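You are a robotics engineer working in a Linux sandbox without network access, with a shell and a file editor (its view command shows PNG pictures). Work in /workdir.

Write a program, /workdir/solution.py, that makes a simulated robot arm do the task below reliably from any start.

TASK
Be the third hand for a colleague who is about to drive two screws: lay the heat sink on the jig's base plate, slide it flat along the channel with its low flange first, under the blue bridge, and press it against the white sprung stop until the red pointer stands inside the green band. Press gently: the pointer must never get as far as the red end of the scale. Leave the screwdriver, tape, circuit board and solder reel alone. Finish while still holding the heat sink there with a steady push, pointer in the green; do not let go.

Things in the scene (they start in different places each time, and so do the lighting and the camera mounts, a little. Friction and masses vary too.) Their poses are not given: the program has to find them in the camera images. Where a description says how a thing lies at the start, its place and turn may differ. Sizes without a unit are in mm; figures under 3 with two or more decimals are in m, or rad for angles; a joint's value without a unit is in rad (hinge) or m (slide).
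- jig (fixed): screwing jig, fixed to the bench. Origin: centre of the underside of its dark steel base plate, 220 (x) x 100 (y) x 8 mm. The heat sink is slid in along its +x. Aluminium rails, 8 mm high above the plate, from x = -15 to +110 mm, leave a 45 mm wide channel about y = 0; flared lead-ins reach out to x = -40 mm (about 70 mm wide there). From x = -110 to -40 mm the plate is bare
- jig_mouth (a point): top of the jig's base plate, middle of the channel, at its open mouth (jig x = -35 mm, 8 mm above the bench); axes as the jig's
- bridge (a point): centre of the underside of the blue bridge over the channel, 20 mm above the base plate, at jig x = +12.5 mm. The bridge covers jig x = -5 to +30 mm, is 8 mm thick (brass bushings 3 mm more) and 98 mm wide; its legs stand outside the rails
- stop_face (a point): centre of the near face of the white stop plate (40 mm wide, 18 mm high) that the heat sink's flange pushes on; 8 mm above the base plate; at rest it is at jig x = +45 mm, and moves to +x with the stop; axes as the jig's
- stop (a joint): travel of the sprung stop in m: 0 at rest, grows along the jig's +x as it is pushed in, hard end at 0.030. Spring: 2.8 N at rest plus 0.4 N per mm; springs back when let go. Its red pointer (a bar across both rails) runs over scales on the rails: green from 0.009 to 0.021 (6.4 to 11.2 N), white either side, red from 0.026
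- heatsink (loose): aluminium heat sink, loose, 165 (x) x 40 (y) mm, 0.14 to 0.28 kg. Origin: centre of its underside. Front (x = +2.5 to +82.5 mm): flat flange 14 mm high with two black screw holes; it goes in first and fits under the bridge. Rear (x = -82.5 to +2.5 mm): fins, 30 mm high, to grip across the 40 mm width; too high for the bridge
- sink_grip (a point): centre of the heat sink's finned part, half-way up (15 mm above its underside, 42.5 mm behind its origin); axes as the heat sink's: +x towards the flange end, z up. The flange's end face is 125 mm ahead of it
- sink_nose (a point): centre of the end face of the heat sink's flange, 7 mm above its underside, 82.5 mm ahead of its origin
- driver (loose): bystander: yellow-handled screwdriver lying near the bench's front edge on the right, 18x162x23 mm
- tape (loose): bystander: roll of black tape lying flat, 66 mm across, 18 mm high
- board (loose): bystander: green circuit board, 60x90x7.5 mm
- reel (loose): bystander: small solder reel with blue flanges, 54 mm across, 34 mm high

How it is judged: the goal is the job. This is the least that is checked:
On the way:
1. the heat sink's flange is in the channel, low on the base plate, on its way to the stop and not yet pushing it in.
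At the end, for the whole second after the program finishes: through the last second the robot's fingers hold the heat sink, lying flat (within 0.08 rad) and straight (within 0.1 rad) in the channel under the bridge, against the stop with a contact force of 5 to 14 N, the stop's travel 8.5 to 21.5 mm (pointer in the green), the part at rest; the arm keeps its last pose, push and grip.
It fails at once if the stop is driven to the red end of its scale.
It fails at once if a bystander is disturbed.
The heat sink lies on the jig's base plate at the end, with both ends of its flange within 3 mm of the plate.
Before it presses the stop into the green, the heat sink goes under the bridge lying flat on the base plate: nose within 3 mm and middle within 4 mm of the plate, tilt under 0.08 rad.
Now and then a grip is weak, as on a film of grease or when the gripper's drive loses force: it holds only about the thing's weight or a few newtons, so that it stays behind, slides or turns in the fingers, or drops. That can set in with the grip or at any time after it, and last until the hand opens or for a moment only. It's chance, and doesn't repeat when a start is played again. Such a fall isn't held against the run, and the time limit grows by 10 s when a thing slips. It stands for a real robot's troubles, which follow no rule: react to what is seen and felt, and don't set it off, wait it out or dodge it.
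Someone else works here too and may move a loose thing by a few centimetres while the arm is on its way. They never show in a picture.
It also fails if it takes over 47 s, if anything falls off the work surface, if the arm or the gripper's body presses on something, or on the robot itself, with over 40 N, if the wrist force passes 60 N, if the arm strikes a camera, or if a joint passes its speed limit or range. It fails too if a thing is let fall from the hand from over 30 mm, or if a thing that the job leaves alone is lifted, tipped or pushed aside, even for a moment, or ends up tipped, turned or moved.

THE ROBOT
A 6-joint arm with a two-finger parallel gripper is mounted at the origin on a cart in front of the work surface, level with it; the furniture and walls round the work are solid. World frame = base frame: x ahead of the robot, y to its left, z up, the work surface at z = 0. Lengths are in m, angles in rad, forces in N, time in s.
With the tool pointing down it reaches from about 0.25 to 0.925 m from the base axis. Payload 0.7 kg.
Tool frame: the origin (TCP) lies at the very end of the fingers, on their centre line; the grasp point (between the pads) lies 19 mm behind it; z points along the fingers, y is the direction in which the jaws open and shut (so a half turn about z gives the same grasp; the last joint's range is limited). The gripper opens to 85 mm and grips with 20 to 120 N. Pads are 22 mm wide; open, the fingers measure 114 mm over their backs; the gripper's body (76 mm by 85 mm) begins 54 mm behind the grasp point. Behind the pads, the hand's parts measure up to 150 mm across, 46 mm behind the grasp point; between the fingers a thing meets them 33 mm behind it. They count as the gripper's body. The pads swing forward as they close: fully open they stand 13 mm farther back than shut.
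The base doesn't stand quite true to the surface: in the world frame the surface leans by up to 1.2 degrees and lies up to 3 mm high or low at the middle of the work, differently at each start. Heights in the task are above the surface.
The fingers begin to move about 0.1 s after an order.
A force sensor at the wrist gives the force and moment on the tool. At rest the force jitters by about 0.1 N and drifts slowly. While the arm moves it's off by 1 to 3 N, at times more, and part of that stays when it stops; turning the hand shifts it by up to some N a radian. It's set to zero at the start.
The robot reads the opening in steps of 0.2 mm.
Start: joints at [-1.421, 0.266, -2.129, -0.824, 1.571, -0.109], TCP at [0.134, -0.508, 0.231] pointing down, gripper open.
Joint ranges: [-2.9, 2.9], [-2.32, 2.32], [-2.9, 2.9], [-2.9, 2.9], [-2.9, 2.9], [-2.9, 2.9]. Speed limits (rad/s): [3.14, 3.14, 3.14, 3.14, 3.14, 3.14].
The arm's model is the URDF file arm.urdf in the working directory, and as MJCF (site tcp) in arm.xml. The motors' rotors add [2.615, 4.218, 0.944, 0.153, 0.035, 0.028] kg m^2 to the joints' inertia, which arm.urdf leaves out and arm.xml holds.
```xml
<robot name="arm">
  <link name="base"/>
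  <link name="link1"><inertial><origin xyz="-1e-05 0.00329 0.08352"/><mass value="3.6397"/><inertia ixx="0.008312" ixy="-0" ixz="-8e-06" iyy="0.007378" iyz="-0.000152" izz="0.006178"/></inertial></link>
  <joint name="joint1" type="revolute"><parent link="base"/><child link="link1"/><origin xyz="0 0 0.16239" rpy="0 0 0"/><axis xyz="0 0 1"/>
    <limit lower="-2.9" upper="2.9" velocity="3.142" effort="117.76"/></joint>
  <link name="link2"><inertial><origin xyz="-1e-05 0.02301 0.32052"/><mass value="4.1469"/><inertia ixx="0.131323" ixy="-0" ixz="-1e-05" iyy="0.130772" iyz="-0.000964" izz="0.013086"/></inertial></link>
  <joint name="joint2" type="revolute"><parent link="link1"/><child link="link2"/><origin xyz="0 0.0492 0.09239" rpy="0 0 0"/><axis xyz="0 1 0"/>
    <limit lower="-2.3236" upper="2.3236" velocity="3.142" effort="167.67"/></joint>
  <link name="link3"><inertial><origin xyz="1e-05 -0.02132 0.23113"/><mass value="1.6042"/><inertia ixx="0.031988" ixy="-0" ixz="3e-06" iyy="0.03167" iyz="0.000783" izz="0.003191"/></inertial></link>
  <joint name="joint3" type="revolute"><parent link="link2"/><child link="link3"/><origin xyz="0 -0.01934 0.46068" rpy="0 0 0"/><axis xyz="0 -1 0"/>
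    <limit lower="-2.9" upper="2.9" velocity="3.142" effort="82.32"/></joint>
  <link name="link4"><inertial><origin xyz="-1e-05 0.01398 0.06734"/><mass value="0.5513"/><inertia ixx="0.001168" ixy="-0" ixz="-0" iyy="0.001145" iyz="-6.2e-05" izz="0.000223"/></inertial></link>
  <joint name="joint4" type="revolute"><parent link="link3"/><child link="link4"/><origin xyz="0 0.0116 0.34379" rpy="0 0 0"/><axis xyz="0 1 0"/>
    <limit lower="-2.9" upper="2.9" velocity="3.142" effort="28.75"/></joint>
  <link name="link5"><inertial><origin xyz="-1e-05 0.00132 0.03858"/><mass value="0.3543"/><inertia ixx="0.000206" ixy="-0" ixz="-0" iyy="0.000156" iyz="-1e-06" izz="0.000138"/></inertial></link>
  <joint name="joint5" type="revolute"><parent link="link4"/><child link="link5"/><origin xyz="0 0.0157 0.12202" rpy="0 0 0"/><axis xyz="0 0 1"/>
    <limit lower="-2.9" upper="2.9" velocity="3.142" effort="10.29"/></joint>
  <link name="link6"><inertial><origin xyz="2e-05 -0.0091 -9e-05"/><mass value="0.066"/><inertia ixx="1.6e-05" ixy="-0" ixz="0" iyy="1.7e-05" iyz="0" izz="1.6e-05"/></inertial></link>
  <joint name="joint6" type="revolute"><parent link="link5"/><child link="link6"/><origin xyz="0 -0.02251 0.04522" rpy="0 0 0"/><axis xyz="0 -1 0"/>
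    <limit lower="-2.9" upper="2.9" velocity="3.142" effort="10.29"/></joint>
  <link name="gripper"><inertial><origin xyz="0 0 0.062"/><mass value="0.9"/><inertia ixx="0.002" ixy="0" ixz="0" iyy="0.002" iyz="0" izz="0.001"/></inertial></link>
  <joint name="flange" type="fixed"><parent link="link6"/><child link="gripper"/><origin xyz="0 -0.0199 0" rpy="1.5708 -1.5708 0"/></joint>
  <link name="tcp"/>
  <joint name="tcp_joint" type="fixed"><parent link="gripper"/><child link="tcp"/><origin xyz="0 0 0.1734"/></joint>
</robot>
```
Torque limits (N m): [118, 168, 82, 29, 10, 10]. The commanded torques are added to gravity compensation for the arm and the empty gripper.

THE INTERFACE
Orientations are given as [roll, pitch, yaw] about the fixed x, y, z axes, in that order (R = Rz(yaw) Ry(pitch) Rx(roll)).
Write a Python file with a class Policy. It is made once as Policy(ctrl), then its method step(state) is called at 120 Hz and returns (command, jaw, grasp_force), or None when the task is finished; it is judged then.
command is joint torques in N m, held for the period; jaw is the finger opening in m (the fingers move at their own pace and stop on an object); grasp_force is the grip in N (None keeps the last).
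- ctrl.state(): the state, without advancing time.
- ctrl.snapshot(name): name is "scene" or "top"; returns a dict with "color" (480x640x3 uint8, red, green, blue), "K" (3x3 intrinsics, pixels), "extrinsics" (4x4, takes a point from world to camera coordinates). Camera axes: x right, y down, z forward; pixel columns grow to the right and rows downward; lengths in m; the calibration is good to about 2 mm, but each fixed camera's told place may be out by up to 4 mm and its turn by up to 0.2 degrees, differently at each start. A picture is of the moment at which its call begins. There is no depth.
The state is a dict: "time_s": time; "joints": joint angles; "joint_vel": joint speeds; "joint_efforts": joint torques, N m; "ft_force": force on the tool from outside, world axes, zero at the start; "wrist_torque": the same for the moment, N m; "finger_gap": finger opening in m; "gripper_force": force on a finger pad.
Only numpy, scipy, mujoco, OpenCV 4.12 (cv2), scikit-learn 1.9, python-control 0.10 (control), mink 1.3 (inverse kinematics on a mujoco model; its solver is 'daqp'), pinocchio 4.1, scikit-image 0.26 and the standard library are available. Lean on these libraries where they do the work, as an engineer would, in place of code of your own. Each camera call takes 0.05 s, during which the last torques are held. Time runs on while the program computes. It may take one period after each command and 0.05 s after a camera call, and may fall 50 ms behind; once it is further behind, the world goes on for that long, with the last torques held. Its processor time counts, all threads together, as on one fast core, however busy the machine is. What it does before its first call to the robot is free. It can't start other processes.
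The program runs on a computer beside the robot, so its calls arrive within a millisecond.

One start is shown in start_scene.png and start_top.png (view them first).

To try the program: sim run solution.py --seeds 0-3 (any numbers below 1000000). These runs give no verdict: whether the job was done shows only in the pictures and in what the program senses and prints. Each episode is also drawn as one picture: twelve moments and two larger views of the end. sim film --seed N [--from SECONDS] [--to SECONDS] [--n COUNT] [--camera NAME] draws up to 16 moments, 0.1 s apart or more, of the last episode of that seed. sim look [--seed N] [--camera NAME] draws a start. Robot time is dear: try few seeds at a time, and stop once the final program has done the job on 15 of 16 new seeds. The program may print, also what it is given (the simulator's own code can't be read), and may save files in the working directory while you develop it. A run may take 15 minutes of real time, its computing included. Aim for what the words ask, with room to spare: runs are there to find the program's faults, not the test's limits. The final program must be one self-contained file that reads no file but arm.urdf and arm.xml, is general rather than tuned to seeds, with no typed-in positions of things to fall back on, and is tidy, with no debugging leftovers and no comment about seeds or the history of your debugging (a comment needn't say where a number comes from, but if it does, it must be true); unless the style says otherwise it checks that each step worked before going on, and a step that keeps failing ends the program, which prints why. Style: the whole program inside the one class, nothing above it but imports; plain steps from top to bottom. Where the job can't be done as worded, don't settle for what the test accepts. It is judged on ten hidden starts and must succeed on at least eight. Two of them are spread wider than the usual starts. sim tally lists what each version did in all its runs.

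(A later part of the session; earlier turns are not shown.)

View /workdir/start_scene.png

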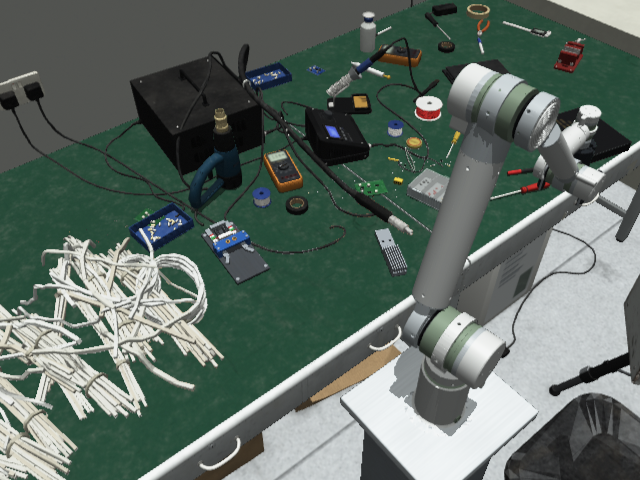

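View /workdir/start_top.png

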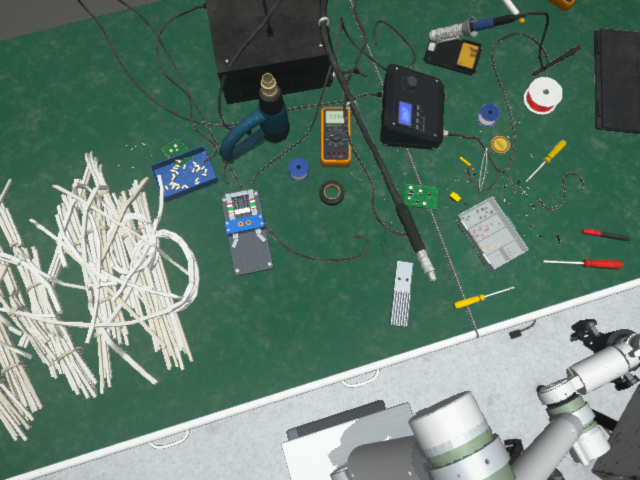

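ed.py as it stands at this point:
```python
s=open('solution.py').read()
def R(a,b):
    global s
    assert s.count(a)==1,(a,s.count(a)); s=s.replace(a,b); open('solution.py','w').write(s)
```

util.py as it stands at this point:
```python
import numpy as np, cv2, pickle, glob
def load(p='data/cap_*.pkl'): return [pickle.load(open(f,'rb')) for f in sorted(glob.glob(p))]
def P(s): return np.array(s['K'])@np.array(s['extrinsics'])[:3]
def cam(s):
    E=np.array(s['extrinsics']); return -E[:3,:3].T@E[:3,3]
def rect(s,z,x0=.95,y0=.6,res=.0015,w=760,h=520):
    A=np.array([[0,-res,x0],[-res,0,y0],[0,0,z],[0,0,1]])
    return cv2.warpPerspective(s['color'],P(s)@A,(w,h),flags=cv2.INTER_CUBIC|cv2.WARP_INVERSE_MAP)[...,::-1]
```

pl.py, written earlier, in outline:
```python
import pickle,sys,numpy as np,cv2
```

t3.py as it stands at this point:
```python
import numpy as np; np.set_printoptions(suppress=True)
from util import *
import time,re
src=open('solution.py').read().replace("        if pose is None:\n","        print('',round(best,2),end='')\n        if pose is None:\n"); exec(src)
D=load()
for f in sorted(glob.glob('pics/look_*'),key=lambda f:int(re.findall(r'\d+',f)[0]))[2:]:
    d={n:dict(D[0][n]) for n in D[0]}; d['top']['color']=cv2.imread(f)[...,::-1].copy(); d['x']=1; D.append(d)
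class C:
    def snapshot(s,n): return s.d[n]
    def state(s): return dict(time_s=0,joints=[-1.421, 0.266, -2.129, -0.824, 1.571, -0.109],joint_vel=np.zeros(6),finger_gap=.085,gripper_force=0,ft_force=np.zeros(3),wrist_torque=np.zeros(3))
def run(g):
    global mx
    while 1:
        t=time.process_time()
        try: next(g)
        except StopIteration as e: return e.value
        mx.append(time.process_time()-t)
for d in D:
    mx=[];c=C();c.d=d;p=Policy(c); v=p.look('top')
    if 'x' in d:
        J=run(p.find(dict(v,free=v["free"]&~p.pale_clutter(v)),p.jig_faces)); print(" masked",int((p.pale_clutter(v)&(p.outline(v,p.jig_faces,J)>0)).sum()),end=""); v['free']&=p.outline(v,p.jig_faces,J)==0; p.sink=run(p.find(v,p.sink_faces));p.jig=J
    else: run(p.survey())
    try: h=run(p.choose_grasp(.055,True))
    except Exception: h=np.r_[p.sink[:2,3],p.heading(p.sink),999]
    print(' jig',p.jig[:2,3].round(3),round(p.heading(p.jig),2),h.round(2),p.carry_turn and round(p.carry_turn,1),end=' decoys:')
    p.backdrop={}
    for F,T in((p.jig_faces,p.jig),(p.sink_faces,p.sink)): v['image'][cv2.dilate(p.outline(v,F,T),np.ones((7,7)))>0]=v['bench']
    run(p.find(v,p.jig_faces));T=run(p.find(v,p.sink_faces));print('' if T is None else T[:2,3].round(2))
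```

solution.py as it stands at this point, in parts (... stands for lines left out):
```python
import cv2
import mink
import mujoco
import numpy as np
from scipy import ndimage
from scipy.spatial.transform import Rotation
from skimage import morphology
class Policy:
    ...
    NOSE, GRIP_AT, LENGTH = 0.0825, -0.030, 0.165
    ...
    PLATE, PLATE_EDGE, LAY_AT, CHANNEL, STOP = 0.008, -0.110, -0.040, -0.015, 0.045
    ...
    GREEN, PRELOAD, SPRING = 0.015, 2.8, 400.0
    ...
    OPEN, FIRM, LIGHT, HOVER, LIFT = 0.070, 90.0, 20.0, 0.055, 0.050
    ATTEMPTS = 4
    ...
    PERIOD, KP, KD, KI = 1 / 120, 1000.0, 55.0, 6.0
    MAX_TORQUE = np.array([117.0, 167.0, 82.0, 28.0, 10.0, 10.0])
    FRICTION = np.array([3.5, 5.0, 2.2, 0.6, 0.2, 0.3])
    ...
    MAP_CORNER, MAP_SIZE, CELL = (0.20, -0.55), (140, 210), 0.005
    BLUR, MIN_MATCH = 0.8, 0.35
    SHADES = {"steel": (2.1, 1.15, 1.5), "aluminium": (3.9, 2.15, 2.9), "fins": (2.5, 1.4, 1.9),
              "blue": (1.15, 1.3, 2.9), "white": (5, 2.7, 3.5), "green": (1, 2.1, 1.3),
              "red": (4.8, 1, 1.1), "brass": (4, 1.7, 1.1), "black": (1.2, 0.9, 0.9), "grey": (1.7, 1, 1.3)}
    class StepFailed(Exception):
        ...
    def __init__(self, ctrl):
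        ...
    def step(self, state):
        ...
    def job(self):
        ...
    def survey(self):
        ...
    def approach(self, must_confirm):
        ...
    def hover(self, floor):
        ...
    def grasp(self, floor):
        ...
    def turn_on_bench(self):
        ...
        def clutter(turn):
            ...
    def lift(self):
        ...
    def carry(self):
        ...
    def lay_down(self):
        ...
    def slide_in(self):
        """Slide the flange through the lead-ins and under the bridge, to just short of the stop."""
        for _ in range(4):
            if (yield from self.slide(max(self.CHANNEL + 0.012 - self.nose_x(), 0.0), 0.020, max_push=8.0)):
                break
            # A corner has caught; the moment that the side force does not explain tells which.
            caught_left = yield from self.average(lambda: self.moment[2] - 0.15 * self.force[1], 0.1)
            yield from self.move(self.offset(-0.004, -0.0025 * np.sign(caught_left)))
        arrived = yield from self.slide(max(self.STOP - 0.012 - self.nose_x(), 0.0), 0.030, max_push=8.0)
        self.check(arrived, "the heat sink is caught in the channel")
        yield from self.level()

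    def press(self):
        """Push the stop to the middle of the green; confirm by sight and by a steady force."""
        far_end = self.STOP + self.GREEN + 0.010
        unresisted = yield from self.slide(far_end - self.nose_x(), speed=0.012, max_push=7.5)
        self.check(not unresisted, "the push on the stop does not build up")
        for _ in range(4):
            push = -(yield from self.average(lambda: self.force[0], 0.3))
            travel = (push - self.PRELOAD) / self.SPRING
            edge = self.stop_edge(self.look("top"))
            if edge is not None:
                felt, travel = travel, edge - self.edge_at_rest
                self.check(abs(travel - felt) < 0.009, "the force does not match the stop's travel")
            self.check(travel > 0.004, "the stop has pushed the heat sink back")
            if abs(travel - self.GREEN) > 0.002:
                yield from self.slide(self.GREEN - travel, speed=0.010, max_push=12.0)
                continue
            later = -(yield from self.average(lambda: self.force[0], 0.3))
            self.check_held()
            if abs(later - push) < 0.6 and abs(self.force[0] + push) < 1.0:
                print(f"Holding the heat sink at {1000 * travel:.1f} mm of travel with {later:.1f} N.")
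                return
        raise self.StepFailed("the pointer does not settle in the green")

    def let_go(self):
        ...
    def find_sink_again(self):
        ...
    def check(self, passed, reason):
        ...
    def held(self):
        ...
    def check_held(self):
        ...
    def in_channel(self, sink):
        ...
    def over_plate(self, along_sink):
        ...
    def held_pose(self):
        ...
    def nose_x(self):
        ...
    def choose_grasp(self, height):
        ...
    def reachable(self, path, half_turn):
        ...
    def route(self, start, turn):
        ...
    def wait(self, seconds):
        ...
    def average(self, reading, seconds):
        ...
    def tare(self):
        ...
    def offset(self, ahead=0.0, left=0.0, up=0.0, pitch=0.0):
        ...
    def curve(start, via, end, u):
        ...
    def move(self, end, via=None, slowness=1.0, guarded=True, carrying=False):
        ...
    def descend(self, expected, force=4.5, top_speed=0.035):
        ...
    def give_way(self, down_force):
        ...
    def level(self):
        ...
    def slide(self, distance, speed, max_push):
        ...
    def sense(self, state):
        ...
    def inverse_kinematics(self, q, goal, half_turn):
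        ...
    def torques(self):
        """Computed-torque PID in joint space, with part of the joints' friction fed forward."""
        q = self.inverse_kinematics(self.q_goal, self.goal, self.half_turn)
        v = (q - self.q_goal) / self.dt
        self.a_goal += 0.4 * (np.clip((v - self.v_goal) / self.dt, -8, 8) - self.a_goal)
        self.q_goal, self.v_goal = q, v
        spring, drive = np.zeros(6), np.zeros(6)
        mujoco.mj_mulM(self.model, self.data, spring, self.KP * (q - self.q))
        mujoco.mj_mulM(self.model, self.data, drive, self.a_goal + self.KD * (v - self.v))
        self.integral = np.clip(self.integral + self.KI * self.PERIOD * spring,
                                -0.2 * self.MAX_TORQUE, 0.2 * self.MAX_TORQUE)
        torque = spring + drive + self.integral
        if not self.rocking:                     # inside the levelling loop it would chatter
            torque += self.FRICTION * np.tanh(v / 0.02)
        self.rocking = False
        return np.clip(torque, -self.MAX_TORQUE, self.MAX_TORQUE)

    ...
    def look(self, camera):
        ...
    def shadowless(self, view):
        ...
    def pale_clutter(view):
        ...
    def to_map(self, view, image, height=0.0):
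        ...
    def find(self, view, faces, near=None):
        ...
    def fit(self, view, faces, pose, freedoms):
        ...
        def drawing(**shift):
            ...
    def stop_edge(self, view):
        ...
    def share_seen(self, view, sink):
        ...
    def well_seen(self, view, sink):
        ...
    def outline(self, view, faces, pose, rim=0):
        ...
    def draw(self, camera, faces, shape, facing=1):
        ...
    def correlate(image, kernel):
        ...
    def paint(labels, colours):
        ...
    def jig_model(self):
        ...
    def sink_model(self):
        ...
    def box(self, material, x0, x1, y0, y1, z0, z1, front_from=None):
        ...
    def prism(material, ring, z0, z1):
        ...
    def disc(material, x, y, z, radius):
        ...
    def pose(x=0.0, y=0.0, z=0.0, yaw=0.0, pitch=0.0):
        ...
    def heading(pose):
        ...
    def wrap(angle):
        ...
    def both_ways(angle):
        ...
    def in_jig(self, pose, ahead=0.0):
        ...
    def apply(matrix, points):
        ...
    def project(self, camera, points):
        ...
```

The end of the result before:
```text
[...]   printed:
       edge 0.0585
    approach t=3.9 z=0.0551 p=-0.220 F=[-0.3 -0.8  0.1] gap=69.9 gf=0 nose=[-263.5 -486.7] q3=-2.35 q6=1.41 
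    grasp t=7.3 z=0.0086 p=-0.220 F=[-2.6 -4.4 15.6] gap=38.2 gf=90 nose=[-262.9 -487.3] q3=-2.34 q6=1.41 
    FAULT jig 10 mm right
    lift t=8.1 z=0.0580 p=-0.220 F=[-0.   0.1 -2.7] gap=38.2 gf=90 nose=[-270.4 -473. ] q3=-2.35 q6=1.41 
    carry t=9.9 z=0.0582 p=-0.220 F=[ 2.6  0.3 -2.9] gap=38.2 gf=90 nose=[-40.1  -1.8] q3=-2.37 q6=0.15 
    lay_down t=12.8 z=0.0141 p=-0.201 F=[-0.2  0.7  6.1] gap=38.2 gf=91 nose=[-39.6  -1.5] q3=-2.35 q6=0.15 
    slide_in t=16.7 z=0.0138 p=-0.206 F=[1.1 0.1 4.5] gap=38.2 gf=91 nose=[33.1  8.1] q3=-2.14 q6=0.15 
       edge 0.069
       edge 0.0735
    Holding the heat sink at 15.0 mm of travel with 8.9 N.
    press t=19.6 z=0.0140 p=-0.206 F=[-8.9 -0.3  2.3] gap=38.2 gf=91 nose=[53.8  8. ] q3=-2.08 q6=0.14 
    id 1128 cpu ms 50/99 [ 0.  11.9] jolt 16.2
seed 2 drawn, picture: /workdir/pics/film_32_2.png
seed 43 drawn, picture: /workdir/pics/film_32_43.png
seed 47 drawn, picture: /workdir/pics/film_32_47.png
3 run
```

```bash
cd /workdir; python - <<'E'
from ed import R
R("abs(later - push) < 0.6 and abs(self.force[0] + push) < 1.0","abs(later - push) < 0.9 and abs(self.force[0] + push) < 1.3")
R("        for _ in range(4):\n            push =","        for _ in range(6):\n            push =")
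E
sed -n 1,470p solution.py; awk 'length>115' solution.py; OMP_NUM_THREADS=1 python <(sed 's/choose_grasp(.055,True)/choose_grasp(.055)/; s/^from util/import sys; sys.path.insert(0,".")\nfrom util/' t3.py) | grep -cE "999"
```

```text
import cv2
import mink
import mujoco
import numpy as np
from scipy import ndimage
from scipy.spatial.transform import Rotation
from skimage import morphology


class Policy:
    """Lays the heat sink in the jig and holds it against the sprung stop.

    The job is the generator `job`; every `yield` in it passes one control period.
    Poses are 4x4 matrices. The "hand" frame sits at the TCP, with z up the fingers and x
    towards the heat sink's flange; `goal` is its wanted [x, y, z, yaw, pitch].
    The hand leans back a little, so that the top camera can see the flange and the stop.
    """

    # Heat sink, along its own x: end of the flange, and where the fins are gripped.
    NOSE, GRIP_AT, LENGTH = 0.0825, -0.030, 0.165
    # Jig: plate thickness; along its x, the plate's edge, where the nose is laid, the rails, the stop.
    PLATE, PLATE_EDGE, LAY_AT, CHANNEL, STOP = 0.008, -0.110, -0.040, -0.015, 0.045
    # Stop: travel to the middle of the green, and its spring.
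    GREEN, PRELOAD, SPRING = 0.015, 2.8, 400.0
    # Hand: opening, grip forces, heights over the bench.
    OPEN, FIRM, LIGHT, HOVER, LIFT = 0.070, 90.0, 20.0, 0.055, 0.050
    ATTEMPTS = 4

    # Arm control.
    PERIOD, KP, KD, KI = 1 / 120, 1000.0, 55.0, 6.0
    MAX_TORQUE = np.array([117.0, 167.0, 82.0, 28.0, 10.0, 10.0])
    FRICTION = np.array([3.5, 5.0, 2.2, 0.6, 0.2, 0.3])

    # Vision: the searched part of the bench, and colours as multiples of the bench's own.
    MAP_CORNER, MAP_SIZE, CELL = (0.20, -0.55), (140, 210), 0.005
    BLUR, MIN_MATCH = 0.8, 0.35
    SHADES = {"steel": (2.1, 1.15, 1.5), "aluminium": (3.9, 2.15, 2.9), "fins": (2.5, 1.4, 1.9),
              "blue": (1.15, 1.3, 2.9), "white": (5, 2.7, 3.5), "green": (1, 2.1, 1.3),
              "red": (4.8, 1, 1.1), "brass": (4, 1.7, 1.1), "black": (1.2, 0.9, 0.9), "grey": (1.7, 1, 1.3)}

    class StepFailed(Exception):
        """The check at the end of a step did not pass."""

    def __init__(self, ctrl):
        cv2.setNumThreads(1)
        self.ctrl = ctrl
        self.model = mujoco.MjModel.from_xml_path("arm.xml")
        self.model.jnt_range[:] *= 0.98
        self.data = mujoco.MjData(self.model)
        self.ik_arm = mink.Configuration(self.model)
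        self.ik_task = mink.FrameTask("tcp", "site", position_cost=1.0, orientation_cost=0.3)
        self.ik_limits = [mink.ConfigurationLimit(self.model)]
        self.bridge_faces = self.box("blue", -5, 30, -49, 49, 28, 36)
        self.jig_faces, self.sink_faces = self.jig_model(), self.sink_model()
        self.sink_shape = [("grey", corners) for material, corners in self.sink_faces if material != "black"]

        self.camera_shift = {"top": np.eye(4), "scene": np.eye(4)}
        self.backdrop = {}                       # per camera: the bench without the heat sink
        self.jig = self.sink = self.edge_at_rest = None
        self.half_turn = 0.0                     # 0 or pi: which way round the gripper is used
        self.carry_turn = 0.0                    # how far the hand turns on its way to the jig
        self.jaw, self.grip = self.OPEN, self.FIRM

        self.wrench, self.wrench_zero, self.force_trend = np.zeros(6), np.zeros(6), np.zeros(3)
        self.time, self.pad_force = -self.PERIOD, 0.0
        self.sense(ctrl.state())
        self.goal = np.r_[self.hand[:3, 3], self.heading(self.hand), 0.0]
        self.q_goal, self.v_goal, self.a_goal = self.q.copy(), np.zeros(6), np.zeros(6)
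        self.integral, self.rocking = np.zeros(6), False
        self.steps = self.job()

    def step(self, state):
        self.sense(state)
        if next(self.steps, "finished") == "finished":
            return None
        return self.torques(), self.jaw, self.grip

    # ----------------------------------------------------------------- the job

    def job(self):
        for attempt in range(1, self.ATTEMPTS + 1):
            try:
                if self.jig is None:
                    yield from self.survey()
                else:
                    yield from self.let_go()
                    yield from self.find_sink_again()
                if self.in_channel(self.sink):
                    yield from self.hover(self.PLATE)
                    yield from self.grasp(self.PLATE)
                    yield from self.level()
                else:
                    yield from self.approach(must_confirm=attempt == 1)
                    if self.carry_turn is None:
                        yield from self.turn_on_bench()
                        yield from self.approach(must_confirm=False)
                    yield from self.grasp(0.0)
                    yield from self.lift()
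                    yield from self.carry()
                    yield from self.lay_down()
                yield from self.slide_in()
                yield from self.press()
                return
            except self.StepFailed as reason:
                print(f"Attempt {attempt} failed at {self.time:.1f} s: {reason}.")
        print("Giving up: the heat sink is not held against the stop.")

    def survey(self):
        """Find the jig and the heat sink, and bring the two cameras into agreement."""
        top, scene = self.look("top"), self.look("scene")
        jig = yield from self.find(dict(top, free=top["free"] & ~self.pale_clutter(top)), self.jig_faces)
        self.check(jig is not None, "the jig was not found")
        beside_jig = top["free"] & (self.outline(top, self.jig_faces, jig) == 0)
        sink = yield from self.find(dict(top, free=beside_jig), self.sink_faces)
        self.check(sink is not None, "the heat sink was not found")
        uncovered = scene["free"] & ~self.pale_clutter(scene)
        oblique = yield from self.find(dict(scene, free=uncovered), self.jig_faces, near=jig)
        landmark, difference = jig, np.zeros(3)
        if oblique is None:
            landmark, oblique = sink, (yield from self.find(scene, self.sink_faces, near=sink))
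        if oblique is not None and np.linalg.norm((oblique - landmark)[:3, 3]) < 0.022:
            difference = (oblique - landmark)[:3, 3]
        blend = self.pose(*(0.3 * difference))
        self.jig, self.sink = blend @ jig, blend @ sink
        for view, share in ((top, -0.3), (scene, 0.7)):
            self.camera_shift[view["camera"]] = self.pose(*(share * difference))
            view["P"] = view["P"] @ self.camera_shift[view["camera"]]
            covered = (self.outline(view, self.sink_faces, self.sink, rim=3) > 0) | ~view["free"]
            view["raw"][covered] = view["image"][covered] = view["bench"]
            view["free"] = ~self.pale_clutter(view)
            self.backdrop[view["camera"]] = view
            yield
        self.edge_at_rest = self.stop_edge(top)

    def approach(self, must_confirm):
        """Bring the open hand over the fins, following the heat sink if it has been moved."""
        for _ in range(3):
            yield from self.hover(0.0)
            views = [self.shadowless(self.look(camera)) for camera in ("top", "scene")]
            view = max(views, key=lambda v: self.well_seen(v, self.sink) + self.share_seen(v, self.sink))
            seen = yield from self.find(view, self.sink_shape, near=self.sink)
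            if seen is None or not self.well_seen(view, seen):
                if not must_confirm:
                    return
                break
            if abs(self.wrap(self.heading(seen) - self.heading(self.sink))) > 0.09:
                break                            # a new heading needs a clear view
            seen[:3, :3] = self.sink[:3, :3]
            seen = yield from self.fit(view, self.sink_shape, seen, ("x", "y"))
            if np.linalg.norm(seen - self.sink) < 0.008:
                return
            self.sink = seen
        yield from self.find_sink_again()
        yield from self.hover(0.0)

    def hover(self, floor):
        goal = yield from self.choose_grasp(floor + self.HOVER)
        yield from self.move(goal)
        yield from self.wait(0.1)

    def grasp(self, floor):
        """Feel for the surface with the open fingers, rise a little, and grip the fins."""
        yield from self.tare()
        yield from self.descend(expected=floor - 0.006)
        self.check(self.hand[2, 3] < floor + 0.014, "the fingers landed on top of something")
        propped = self.over_plate(self.NOSE - 0.01) and not self.over_plate(self.GRIP_AT + 0.008)
        yield from self.move(self.offset(up=0.021 if propped else 0.015))
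        self.jaw, self.grip = 0.0, self.FIRM
        yield from self.wait(0.6)
        if not self.held():
            self.jaw = self.OPEN
            yield from self.wait(0.5)
            self.jaw = 0.0
            yield from self.wait(0.6)
        self.check_held()

    def turn_on_bench(self):
        """Pick the heat sink up and set it down turned, to the side where the bench is barer."""
        view = self.backdrop["top"]

        def clutter(turn):
            turned = self.sink @ self.pose(self.GRIP_AT, yaw=turn) @ self.pose(-self.GRIP_AT)
            under = self.outline(view, self.sink_faces, turned, rim=8) > 0
            return np.abs(view["image"][under] - view["bench"]).mean()

        turn = min((-0.85, 0.85), key=clutter)
        yield from self.grasp(0.0)
        height = self.goal[2]
        yield from self.move(self.offset(up=0.015))
        yield from self.move(self.goal + [0, 0, 0, turn, 0])
        self.check_held()
        yield from self.tare()
        yield from self.descend(height - 0.005)
        self.sink = self.held_pose()
        yield from self.let_go()

    def lift(self):
        """Lift the heat sink and see, from the side, that it rose with the hand."""
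        first, before = self.shadowless(self.look("scene")), self.held_pose()
        yield from self.move(self.offset(up=self.LIFT), carrying=True)
        yield from self.wait(0.1)
        second, rise = self.shadowless(self.look("scene")), self.pose(z=self.LIFT)
        if min(self.share_seen(first, before), self.share_seen(second, rise @ before)) > 0.4:
            expected = rise @ (yield from self.fit(first, self.sink_shape, before, ("x", "y")))
            after = yield from self.fit(second, self.sink_shape, expected, ("x", "y"))
            self.check(np.linalg.norm(after - expected) < 0.010, "the heat sink sagged in the fingers")
        self.check_held()

    def carry(self):
        """Carry the heat sink to the channel's mouth."""
        self.check(self.carry_turn is not None, "the wrist cannot turn the heat sink to the jig")
        yield from self.move(*self.route(self.goal, self.carry_turn), carrying=True)
        yield from self.wait(0.1)
        self.sink = self.held_pose()
        self.check_held()

    def lay_down(self):
        """Lower the flange onto the plate and rock it flat."""
        expected = self.goal[2] - self.LIFT + self.PLATE
        yield from self.tare()
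        yield from self.descend(expected)
        self.check(self.hand[2, 3] < expected + 0.016, "the heat sink touched down too early")
        yield from self.level()

    def slide_in(self):
        """Slide the flange through the lead-ins and under the bridge, to just short of the stop."""
        for _ in range(4):
            if (yield from self.slide(max(self.CHANNEL + 0.012 - self.nose_x(), 0.0), 0.020, max_push=8.0)):
                break
            # A corner has caught; the moment that the side force does not explain tells which.
            caught_left = yield from self.average(lambda: self.moment[2] - 0.15 * self.force[1], 0.1)
            yield from self.move(self.offset(-0.004, -0.0025 * np.sign(caught_left)))
        arrived = yield from self.slide(max(self.STOP - 0.012 - self.nose_x(), 0.0), 0.030, max_push=8.0)
        self.check(arrived, "the heat sink is caught in the channel")
        yield from self.level()

    def press(self):
        """Push the stop to the middle of the green; confirm by sight and by a steady force."""
        far_end = self.STOP + self.GREEN + 0.010
        unresisted = yield from self.slide(far_end - self.nose_x(), speed=0.012, max_push=7.5)
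        self.check(not unresisted, "the push on the stop does not build up")
        for _ in range(6):
            push = -(yield from self.average(lambda: self.force[0], 0.3))
            travel = (push - self.PRELOAD) / self.SPRING
            edge = self.stop_edge(self.look("top"))
            if edge is not None:
                felt, travel = travel, edge - self.edge_at_rest
                self.check(abs(travel - felt) < 0.009, "the force does not match the stop's travel")
            self.check(travel > 0.004, "the stop has pushed the heat sink back")
            if abs(travel - self.GREEN) > 0.002:
                yield from self.slide(self.GREEN - travel, speed=0.010, max_push=12.0)
                continue
            later = -(yield from self.average(lambda: self.force[0], 0.3))
            self.check_held()
            if abs(later - push) < 0.9 and abs(self.force[0] + push) < 1.3:
                print(f"Holding the heat sink at {1000 * travel:.1f} mm of travel with {later:.1f} N.")
                return
        raise self.StepFailed("the pointer does not settle in the green")

    def let_go(self):
        """Unload the stop or set the heat sink down, then open the hand and rise."""
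        if self.jaw == 0.0 and self.gap > 0.02:
            if not self.in_channel(self.held_pose()):
                self.grip = self.LIGHT
                yield from self.descend(expected=0.012, force=7.0, top_speed=0.025)
            elif self.force[0] < -2.0:
                yield from self.move(self.offset(max(self.force[0] / self.SPRING, -0.025)), slowness=2)
        self.jaw = self.OPEN
        yield from self.wait(0.5)
        yield from self.move(self.offset(up=max(0.0, 0.07 - self.goal[2])), guarded=False)

    def find_sink_again(self):
        """Swing the arm out of the top camera's way and find where the heat sink lies now."""
        bearing = np.arctan2(self.sink[1, 3], self.sink[0, 3]) - 0.6
        yaw = self.goal[3] + bearing - np.arctan2(self.goal[1], self.goal[0])
        yield from self.move(np.array([0.5 * np.cos(bearing), 0.5 * np.sin(bearing), 0.15, yaw, 0.0]))
        yield from self.wait(0.1)
        seen = yield from self.find(self.look("top"), self.sink_faces)
        self.check(seen is not None, "the heat sink was not found")
        self.sink = seen

    # ------------------------------------------------------- checks and planning

    def check(self, passed, reason):
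        if not passed:
            raise self.StepFailed(reason)

    def held(self):
        return 0.037 < self.gap < 0.042 and self.pad_force > 0.55 * self.FIRM

    def check_held(self):
        self.check(self.held(), f"no firm grip on the fins ({1000 * self.gap:.0f} mm, {self.pad_force:.0f} N)")

    def in_channel(self, sink):
        nose, turn = self.in_jig(sink, self.NOSE), self.wrap(self.heading(sink) - self.heading(self.jig))
        return -0.012 < nose[0] < 0.09 and abs(nose[1]) < 0.012 and abs(turn) < 0.2

    def over_plate(self, along_sink):
        x, y, _ = self.in_jig(self.sink, along_sink)
        return abs(x) < -self.PLATE_EDGE and abs(y) < 0.05

    def held_pose(self):
        """The held heat sink's place over the bench, going by the hand."""
        return self.pose(*self.hand[:2, 3], yaw=self.heading(self.hand)) @ self.pose(-self.GRIP_AT)

    def nose_x(self):
        return self.in_jig(self.held_pose(), self.NOSE)[0]

    def choose_grasp(self, height):
        """Goal over the fins, with the most lean and least turning that the joints' ranges allow.

        If the flange points at the arm's base, the last joint's range may allow no grasp that
        also reaches the jig; `carry_turn` is then None.
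        """
        place = self.apply(self.sink, [self.GRIP_AT, 0, 0])[:2]
        to_jig = self.heading(self.jig) - self.heading(self.sink)
        options = [(flip, turn, carry_turn) for flip in (0.0, np.pi)
                   for turn in self.both_ways(self.heading(self.sink) - self.goal[3] - flip)
                   for carry_turn in self.both_ways(to_jig) if abs(carry_turn) < 4.5]
        options.sort(key=lambda option: abs(option[1]) + 2 * abs(option[2]))
        plans = [(lean, *option) for lean in (0.22, 0.16, 0.10) for option in options]
        from_base = self.wrap(self.heading(self.sink) - np.arctan2(place[1], place[0]) + 0.1)
        if abs(from_base) > 2.7:
            plans += [(0.22, flip, turn, None) for flip, turn, _ in options]
        plans += [(lean, *option) for lean in (0.04, -0.05, -0.15) for option in options]
        for lean, flip, turn, carry_turn in plans:
            start = np.r_[self.goal[:3], self.goal[3] + flip, self.goal[4] * np.cos(flip)]
            hover = np.r_[place, height, start[3] + turn, -lean]
            path = [self.curve(start, None, hover, u) for u in np.linspace(0.15, 1, 6)]
            if carry_turn is not None:
                over_jig, via = self.route(hover, carry_turn)
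                path += [self.curve(hover, via, over_jig, u) for u in np.linspace(0, 1, 7)]
            if self.reachable(path + path[-1:], self.half_turn + flip):
                self.goal, self.half_turn, self.carry_turn = start, self.half_turn + flip, carry_turn
                return hover
            yield
        raise self.StepFailed("the heat sink or the jig is out of reach")

    def reachable(self, path, half_turn):
        q = self.q_goal
        for goal in path:
            q = self.inverse_kinematics(q, goal, half_turn)
            if np.abs(q).max() > 2.81:
                return False
        return True

    def route(self, start, turn):
        """End and via point of a carry that keeps behind the bridge, yet clear of the arm's base."""
        x = self.LAY_AT - self.NOSE + self.GRIP_AT
        end = np.r_[self.apply(self.jig, [x, 0, 0])[:2], start[2], start[3] + turn, start[4]]
        origin, via = self.in_jig(self.pose(*start)), (start + end) / 2
        if origin[0] > x:
            via[:2] = self.apply(self.jig, [x, 0.8 * origin[1], 0])[:2]
        via[:2] *= max(1.0, 0.44 / np.hypot(*via[:2]))
        return end, via

    # ------------------------------------------------------------------ motions

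    def wait(self, seconds):
        end = self.time + seconds
        while self.time < end:
            yield

    def average(self, reading, seconds):
        samples = []
        for _ in self.wait(seconds):
            yield
            samples.append(reading())
        return np.mean(samples, axis=0)

    def tare(self):
        self.wrench_zero = yield from self.average(self.wrench.copy, 0.15)
        yield

    def offset(self, ahead=0.0, left=0.0, up=0.0, pitch=0.0):
        """The goal, shifted along the level axes of the hand."""
        return self.goal + np.r_[self.apply(self.pose(yaw=self.goal[3]), [ahead, left, up]), 0.0, pitch]

    @staticmethod
    def curve(start, via, end, u):
        via = (start + end) / 2 if via is None else via
        return (1 - u) ** 2 * start + 2 * u * (1 - u) * via + u ** 2 * end

    def move(self, end, via=None, slowness=1.0, guarded=True, carrying=False):
        """Minimum-jerk move through free space. A knock stops it; a failing grip brakes it."""
        start = self.goal.copy()
        distance = np.linalg.norm(end[:3] - start[:3])
        swing = np.arctan2(end[1], end[0]) - np.arctan2(start[1], start[0])
        turn = abs(end[3] - start[3] - swing) + abs(end[4] - start[4])
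        duration = slowness * max(0.35, 2.7 * np.sqrt(distance), 0.3 + 0.85 * turn)
        u, rate = 0.0, 1.0
        yield
        while u < 1.0:
            if carrying and (rate < 1.0 or not self.held()):
                rate -= self.dt / 0.25
                self.sink = self.held_pose()
                self.check(rate > 0.0, "the grip gave way on the move")
            u = min(1.0, u + rate * (self.dt if u else self.PERIOD) / duration)
            self.goal = self.curve(start, via, end, u ** 3 * (10 - 15 * u + 6 * u ** 2))
            self.check(not guarded or u < 0.3 or self.jolt < 15.0, "the hand knocked against something")
            yield

    def descend(self, expected, force=4.5, top_speed=0.035):
        """Lower the hand until it is pushed back, slowing down before the `expected` height."""
        speed = 0.0
        while True:
            self.check(self.goal[2] > expected - 0.028, "nothing was felt under the hand")
            speed = min(speed + 0.4 * self.PERIOD,
                        np.interp(self.goal[2] - expected, [0.008, 0.014], [0.014, top_speed]))
            self.goal[2] -= speed * self.PERIOD
            yield
            if self.force[2] > force:
                speed = 0.0
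                if (yield from self.average(lambda: self.force[2], 0.1)) > 0.8 * force:
                    return

    def give_way(self, down_force):
        """One period's step ahead, left and up that sheds side loads and bears down with `down_force`."""
        speeds = np.array([0.002, 0.002, 0.001]) * (self.force - [0, 0, down_force])
        return np.clip(speeds, -0.01, 0.01) * self.PERIOD

    def level(self):
        """Bear down and pitch the hand until the plate carries the middle of what lies on it."""
        on_plate = min(self.nose_x() - self.PLATE_EDGE, self.LENGTH)
        middle, start, history = self.NOSE - self.GRIP_AT - on_plate / 2, self.goal.copy(), []
        for _ in self.wait(5.0):
            self.check_held()
            if abs(self.goal[4] - start[4]) > 0.18:
                break
            axes = self.pose(yaw=self.goal[3])[:3, :3]
            lever = (self.hand[:3, 3] - self.data.xpos[-1]) @ axes + [middle, 0, -0.009]
            tipping = (self.moment - np.cross(lever, self.force))[1]
            pitch = np.clip(0.3 * tipping, -0.07, 0.07) * self.PERIOD
            ahead, left, up = self.give_way(6.0)
            self.goal = self.offset(ahead, left, up + middle * pitch, pitch)
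            self.rocking = True
            history = history[-47:] + [(self.force[2], tipping)]
            load, lopsided = np.mean(history, axis=0)
            if len(history) == 48 and load > 4.5 and abs(lopsided / load) < on_plate / 5:
                return
            yield
        raise self.StepFailed("the heat sink does not settle flat on the plate")

    def slide(self, distance, speed, max_push):
        """Slide along the plate, bearing on it lightly and steering off whatever rubs a side.

        Returns False if `max_push` is met before the distance is covered.
        """
        done, pace, sidestep, height = 0.0, 0.0, 0.0, self.goal[2]
        while done < abs(distance):
            self.check_held()
            self.check(abs(self.goal[2] - height) < 0.003 + 0.025 * done, "the heat sink slips in the fingers")
            if distance > 0 and -self.force[0] > max_push:
                return False
            rubbing = (abs(self.force[1]) > 1.0 and self.moment[2] * np.sign(self.force[1]) > 0.08
                       and self.nose_x() < self.STOP - 0.012)
            if rubbing:
                sidestep = 0.0015 * np.sign(self.force[1])
            pace = min(pace + 0.15 * self.PERIOD, 0.008 if rubbing else speed,
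                       0.002 + np.sqrt(0.15 * (abs(distance) - done)))
            left = np.clip(sidestep, -0.010 * self.PERIOD, 0.010 * self.PERIOD)
            done, sidestep = done + pace * self.PERIOD, sidestep - left
            self.goal = self.offset(np.sign(distance) * pace * self.PERIOD, left, self.give_way(2.5)[2])
            yield
        return True

    # ----------------------------------------------------------------- control

    def sense(self, state):
        self.dt, self.time = max(state["time_s"] - self.time, self.PERIOD), state["time_s"]
0
```

```bash
cd /workdir; python - <<'E'
from ed import R
R("can see the flange and the stop.","can see the stop during the press.")
R("""        if not self.rocking:                     # inside the levelling loop it would chatter""","""        if not self.rocking:                     # the feed-forward would chatter in `level`""")
R('''    def hover(self, floor):
''','''    def hover(self, floor):
        """Move the open hand to just above the fins."""
''')
R('''        propped = self''','''        # With its flange propped on the jig's plate, the heat sink's fins stand higher.
        propped = self''')
E
sim run solution.py --seeds 1000-1003; sim run solution.py --seeds 1004-1007
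```

```text
seed 1000: ran (22.19 s)
  peaks (forces smoothed over 0.04 s; joint_speed as a share of its limit): {'wrist_N': 12.12, 'joint_speed': 0.58}; upsets: ['heatsink was moved 30 mm at 2.3 s']
  printed:
    Holding the heat sink at 15.0 mm of travel with 9.0 N.
seed 1001: ran (41.27 s)
  peaks (forces smoothed over 0.04 s; joint_speed as a share of its limit): {'wrist_N': 10.1, 'joint_speed': 0.64}; upsets: ['heatsink was moved 31 mm at 2.3 s']
  printed:
    Attempt 1 failed at 17.3 s: the heat sink is caught in the channel.
    Holding the heat sink at 15.0 mm of travel with 8.5 N.
seed 1002: ran (20.91 s)
  peaks (forces smoothed over 0.04 s; joint_speed as a share of its limit): {'wrist_N': 10.37, 'joint_speed': 0.43}
  printed:
    Holding the heat sink at 15.0 mm of travel with 8.7 N.
seed 1003: ran (21.77 s)
  peaks (forces smoothed over 0.04 s; joint_speed as a share of its limit): {'wrist_N': 9.53, 'joint_speed': 0.45}; upsets: ['heatsink was moved 34 mm at 2.3 s']
  printed:
    Holding the heat sink at 15.0 mm of travel with 9.1 N.
seed 1000 drawn, picture: /workdir/pics/film_36_1000.png
seed 1001 drawn, picture: /workdir/pics/film_36_1001.png
seed 1002 drawn, picture: /workdir/pics/film_36_1002.png
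seed 1003 drawn, picture: /workdir/pics/film_36_1003.png
4 run
seed 1004: ran (21.55 s)
  peaks (forces smoothed over 0.04 s; joint_speed as a share of its limit): {'wrist_N': 9.61, 'joint_speed': 0.39}; upsets: ['heatsink was moved 32 mm at 2.7 s']
  printed:
    Holding the heat sink at 15.0 mm of travel with 9.3 N.
seed 1005: ran (20.74 s)
  peaks (forces smoothed over 0.04 s; joint_speed as a share of its limit): {'wrist_N': 12.67, 'joint_speed': 0.6}
  printed:
    Holding the heat sink at 14.5 mm of travel with 8.8 N.
seed 1006: ran (22.22 s)
  peaks (forces smoothed over 0.04 s; joint_speed as a share of its limit): {'wrist_N': 10.94, 'joint_speed': 0.66}; upsets: ['heatsink was moved 27 mm at 2.6 s']
  printed:
    Holding the heat sink at 15.0 mm of travel with 8.9 N.
seed 1007: ran (22.72 s)
  peaks (forces smoothed over 0.04 s; joint_speed as a share of its limit): {'wrist_N': 14.84, 'joint_speed': 0.6}; upsets: ['heatsink was moved 19 mm at 2.5 s']
  printed:
    Holding the heat sink at 15.5 mm of travel with 9.3 N.
seed 1004 drawn, picture: /workdir/pics/film_40_1004.png
seed 1005 drawn, picture: /workdir/pics/film_40_1005.png
seed 1006 drawn, picture: /workdir/pics/film_40_1006.png
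seed 1007 drawn, picture: /workdir/pics/film_40_1007.png
4 run
```

```bash
cd /workdir; (sed 's/ATTEMPTS = 4/ATTEMPTS = 1/' solution.py; cat devtail.txt) > dev.py; sim run dev.py --seeds 1001 | tee o.txt; id=$(grep -oP '  id \K\d+' o.txt|head -1); python -c "
from pl import *
L,p=pickle.load(open('data/run_$id.pkl','rb')); L[:,[5,10]]+=.2; plot(L,'p.png',11,21)"
```

View /workdir/p.png

```text
seed 1001: ran (21.57 s)
  peaks (forces smoothed over 0.04 s; joint_speed as a share of its limit): {'wrist_N': 11.25, 'joint_speed': 0.6}; upsets: ['heatsink was moved 31 mm at 2.3 s']
  printed:
       fit top [0.5399 0.0114] 0.219 d=[0.2 1.4] seen=1.00
       fit top [ 0.4496 -0.2158] -1.096 d=[ 0.5 -0.8] seen=1.00
       fit scene [0.5342 0.0201] 0.228 d=[-0.8  0.2] seen=1.00
       edge 0.058
       fit scene [ 0.4665 -0.1883] -1.084 d=[-0.8  2.1] seen=0.62
       fit scene [ 0.466  -0.1887] -1.096 d=[ 0.1 -0.7] seen=0.62
       fit scene [ 0.4665 -0.1882] -1.088 d=[-0.9  2.2] seen=0.38
       fit scene [ 0.4662 -0.1884] -1.096 d=[ 0.  -0.4] seen=0.38
    approach t=4.7 z=0.0552 p=-0.220 F=[-0.1 -0.6 -0.6] gap=69.9 gf=0 nose=[ -93.6 -262.2] q3=-2.49 q6=0.68 
    grasp t=8.2 z=0.0087 p=-0.220 F=[-1.6  0.4  9. ] gap=38.2 gf=91 nose=[ -93.5 -262.4] q3=-2.47 q6=0.68 
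    lift t=9.0 z=0.0581 p=-0.220 F=[ 0.1  0.  -2.3] gap=38.2 gf=90 nose=[ -93.7 -262.2] q3=-2.49 q6=0.68 
    carry t=10.3 z=0.0582 p=-0.220 F=[-2.6 -1.3 -2.4] gap=38.2 gf=90 nose=[-39.9   0.2] q3=-2.81 q6=-0.47 
    lay_down t=12.7 z=0.0188 p=-0.213 F=[-0.5 -0.2  4.5] gap=38.2 gf=91 nose=[-39.6   0.2] q3=-2.78 q6=-0.46 
    slide_in t=16.5 z=0.0183 p=-0.219 F=[1.1 0.1 4.9] gap=38.2 gf=91 nose=[33.7 -0.6] q3=-2.56 q6=-0.38 
       edge 0.0675
       edge 0.073
    Holding the heat sink at 15.0 mm of travel with 10.2 N.
    press t=20.3 z=0.0183 p=-0.219 F=[-10.3   4.4   2.8] gap=38.2 gf=91 nose=[64.6 -0.4] q3=-2.48 q6=-0.36 
    id 2378 cpu ms 50/99 [ 0.  11.4] jolt 12.5
seed 1001 drawn, picture: /workdir/pics/film_41_1001.png
1 run
```

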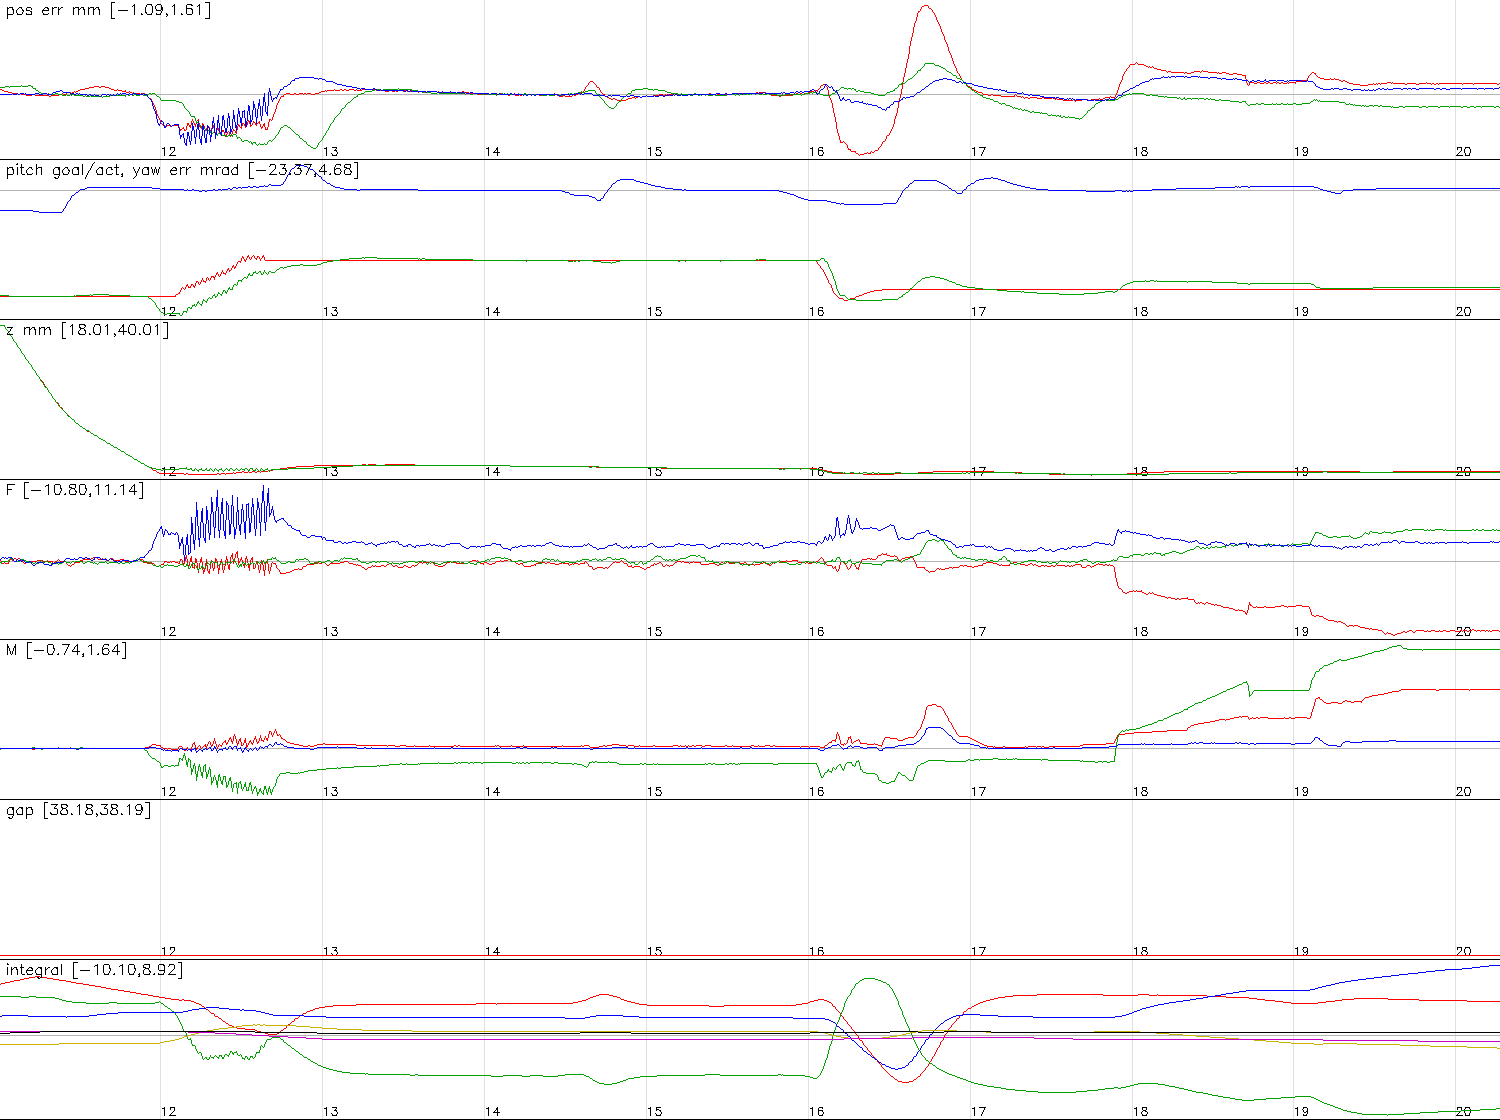

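```bash
cd /workdir; python - <<'E'
from ed import R
R('''        self.q_goal, self.v_goal = q, v
''','''        self.q_goal, self.v_goal = q, v
        feed_forward, self.rocking = not self.rocking, False     # it would chatter in `level`
''')
R("drive, self.a_goal + self.KD","drive, feed_forward * self.a_goal + self.KD")
R('''        torque = spring + drive + self.integral
        if not self.rocking:                     # the feed-forward would chatter in `level`
            torque += self.FRICTION * np.tanh(v / 0.02)
        self.rocking = False
''','''        torque = spring + drive + self.integral + feed_forward * self.FRICTION * np.tanh(v / 0.02)
''')
E
cat > probe.txt <<'E'

def probe(s):
    home=s.goal.copy()
    for off in (-1,-2,-3,-5,5,6,8):
        yield from s.move(s.offset(up=.002)); s2=home.copy(); g=s.goal; s.goal=home; t=s.offset(.012,off/1000,.001); s.goal=g
        yield from s.move(t)
        for k in range(4):
            ok=yield from s.slide(max(s.CHANNEL+.012-s.nose_x(),0),.02,max_push=8.)
            if ok: print('off',off,'in',round(s.time,1),(s.in_jig(s.held_pose(),s.NOSE)*1e3).round(1)); break
            c=yield from s.average(lambda: s.moment[2]-.15*s.force[1],.1)
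            print('off',off,'caught',round(s.time,1),(s.in_jig(s.held_pose(),s.NOSE)*1e3).round(1),round(c,3),s.force.round(1),s.moment.round(2))
            yield from s.move(s.offset(-.004,-.0025*np.sign(c)))
    raise s.StepFailed('probe done')
Policy.slide_in=probe
E
(sed 's/ATTEMPTS = 4/ATTEMPTS = 1/' solution.py; cat devtail.txt probe.txt) > devp.py; sim run devp.py --seeds 1001 | grep -v "  fit";  python -c "
from pl import *
L,p=pickle.load(open('data/run_2378.pkl','rb')); L[:,[5,10]]+=.2; plot(L,'p.png',11,41)"
```

View /workdir/p.png

```text
seed 1001: ran (30.26 s)
  peaks (forces smoothed over 0.04 s; joint_speed as a share of its limit): {'wrist_N': 9.7, 'joint_speed': 0.6}; upsets: ['heatsink was moved 31 mm at 2.3 s']
  printed:
       edge 0.058
    approach t=4.7 z=0.0552 p=-0.220 F=[-0.1 -0.6 -0.6] gap=69.9 gf=0 nose=[ -93.6 -262.2] q3=-2.49 q6=0.68 
    grasp t=8.2 z=0.0087 p=-0.220 F=[-1.6  0.4  9. ] gap=38.2 gf=91 nose=[ -93.5 -262.4] q3=-2.47 q6=0.68 
    lift t=9.0 z=0.0581 p=-0.220 F=[ 0.1  0.  -2.3] gap=38.2 gf=90 nose=[ -93.7 -262.2] q3=-2.49 q6=0.68 
    carry t=10.3 z=0.0582 p=-0.220 F=[-2.6 -1.3 -2.4] gap=38.2 gf=90 nose=[-39.9   0.2] q3=-2.81 q6=-0.47 
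    lay_down t=12.6 z=0.0187 p=-0.210 F=[-0.4 -0.9  6.2] gap=38.2 gf=91 nose=[-39.2   0.2] q3=-2.77 q6=-0.46 
    off -1 in 14.7 [-2.7 -1.5  0. ]
    off -2 in 16.9 [-2.5 -0.8  0. ]
    off -3 in 19.1 [-2.5 -1.4  0. ]
    off -5 caught 21.1 [-10.   -2.1   0. ] -0.085 [-5.1 -0.2  4.6] [ 0.06  0.36 -0.1 ]
    off -5 in 22.0 [-3.5  0.3  0. ]
    off 5 in 24.3 [-3.1  2.4  0. ]
    off 6 in 26.6 [-3.1  3.4  0. ]
    off 8 in 29.0 [-3.   1.5  0. ]
    Attempt 1 failed at 29.0 s: probe done.
    Giving up: the heat sink is not held against the stop.
    id 2378 cpu ms 50/99 [0.  9.9] jolt 12.5
seed 1001 drawn, picture: /workdir/pics/film_42_1001.png
1 run
```

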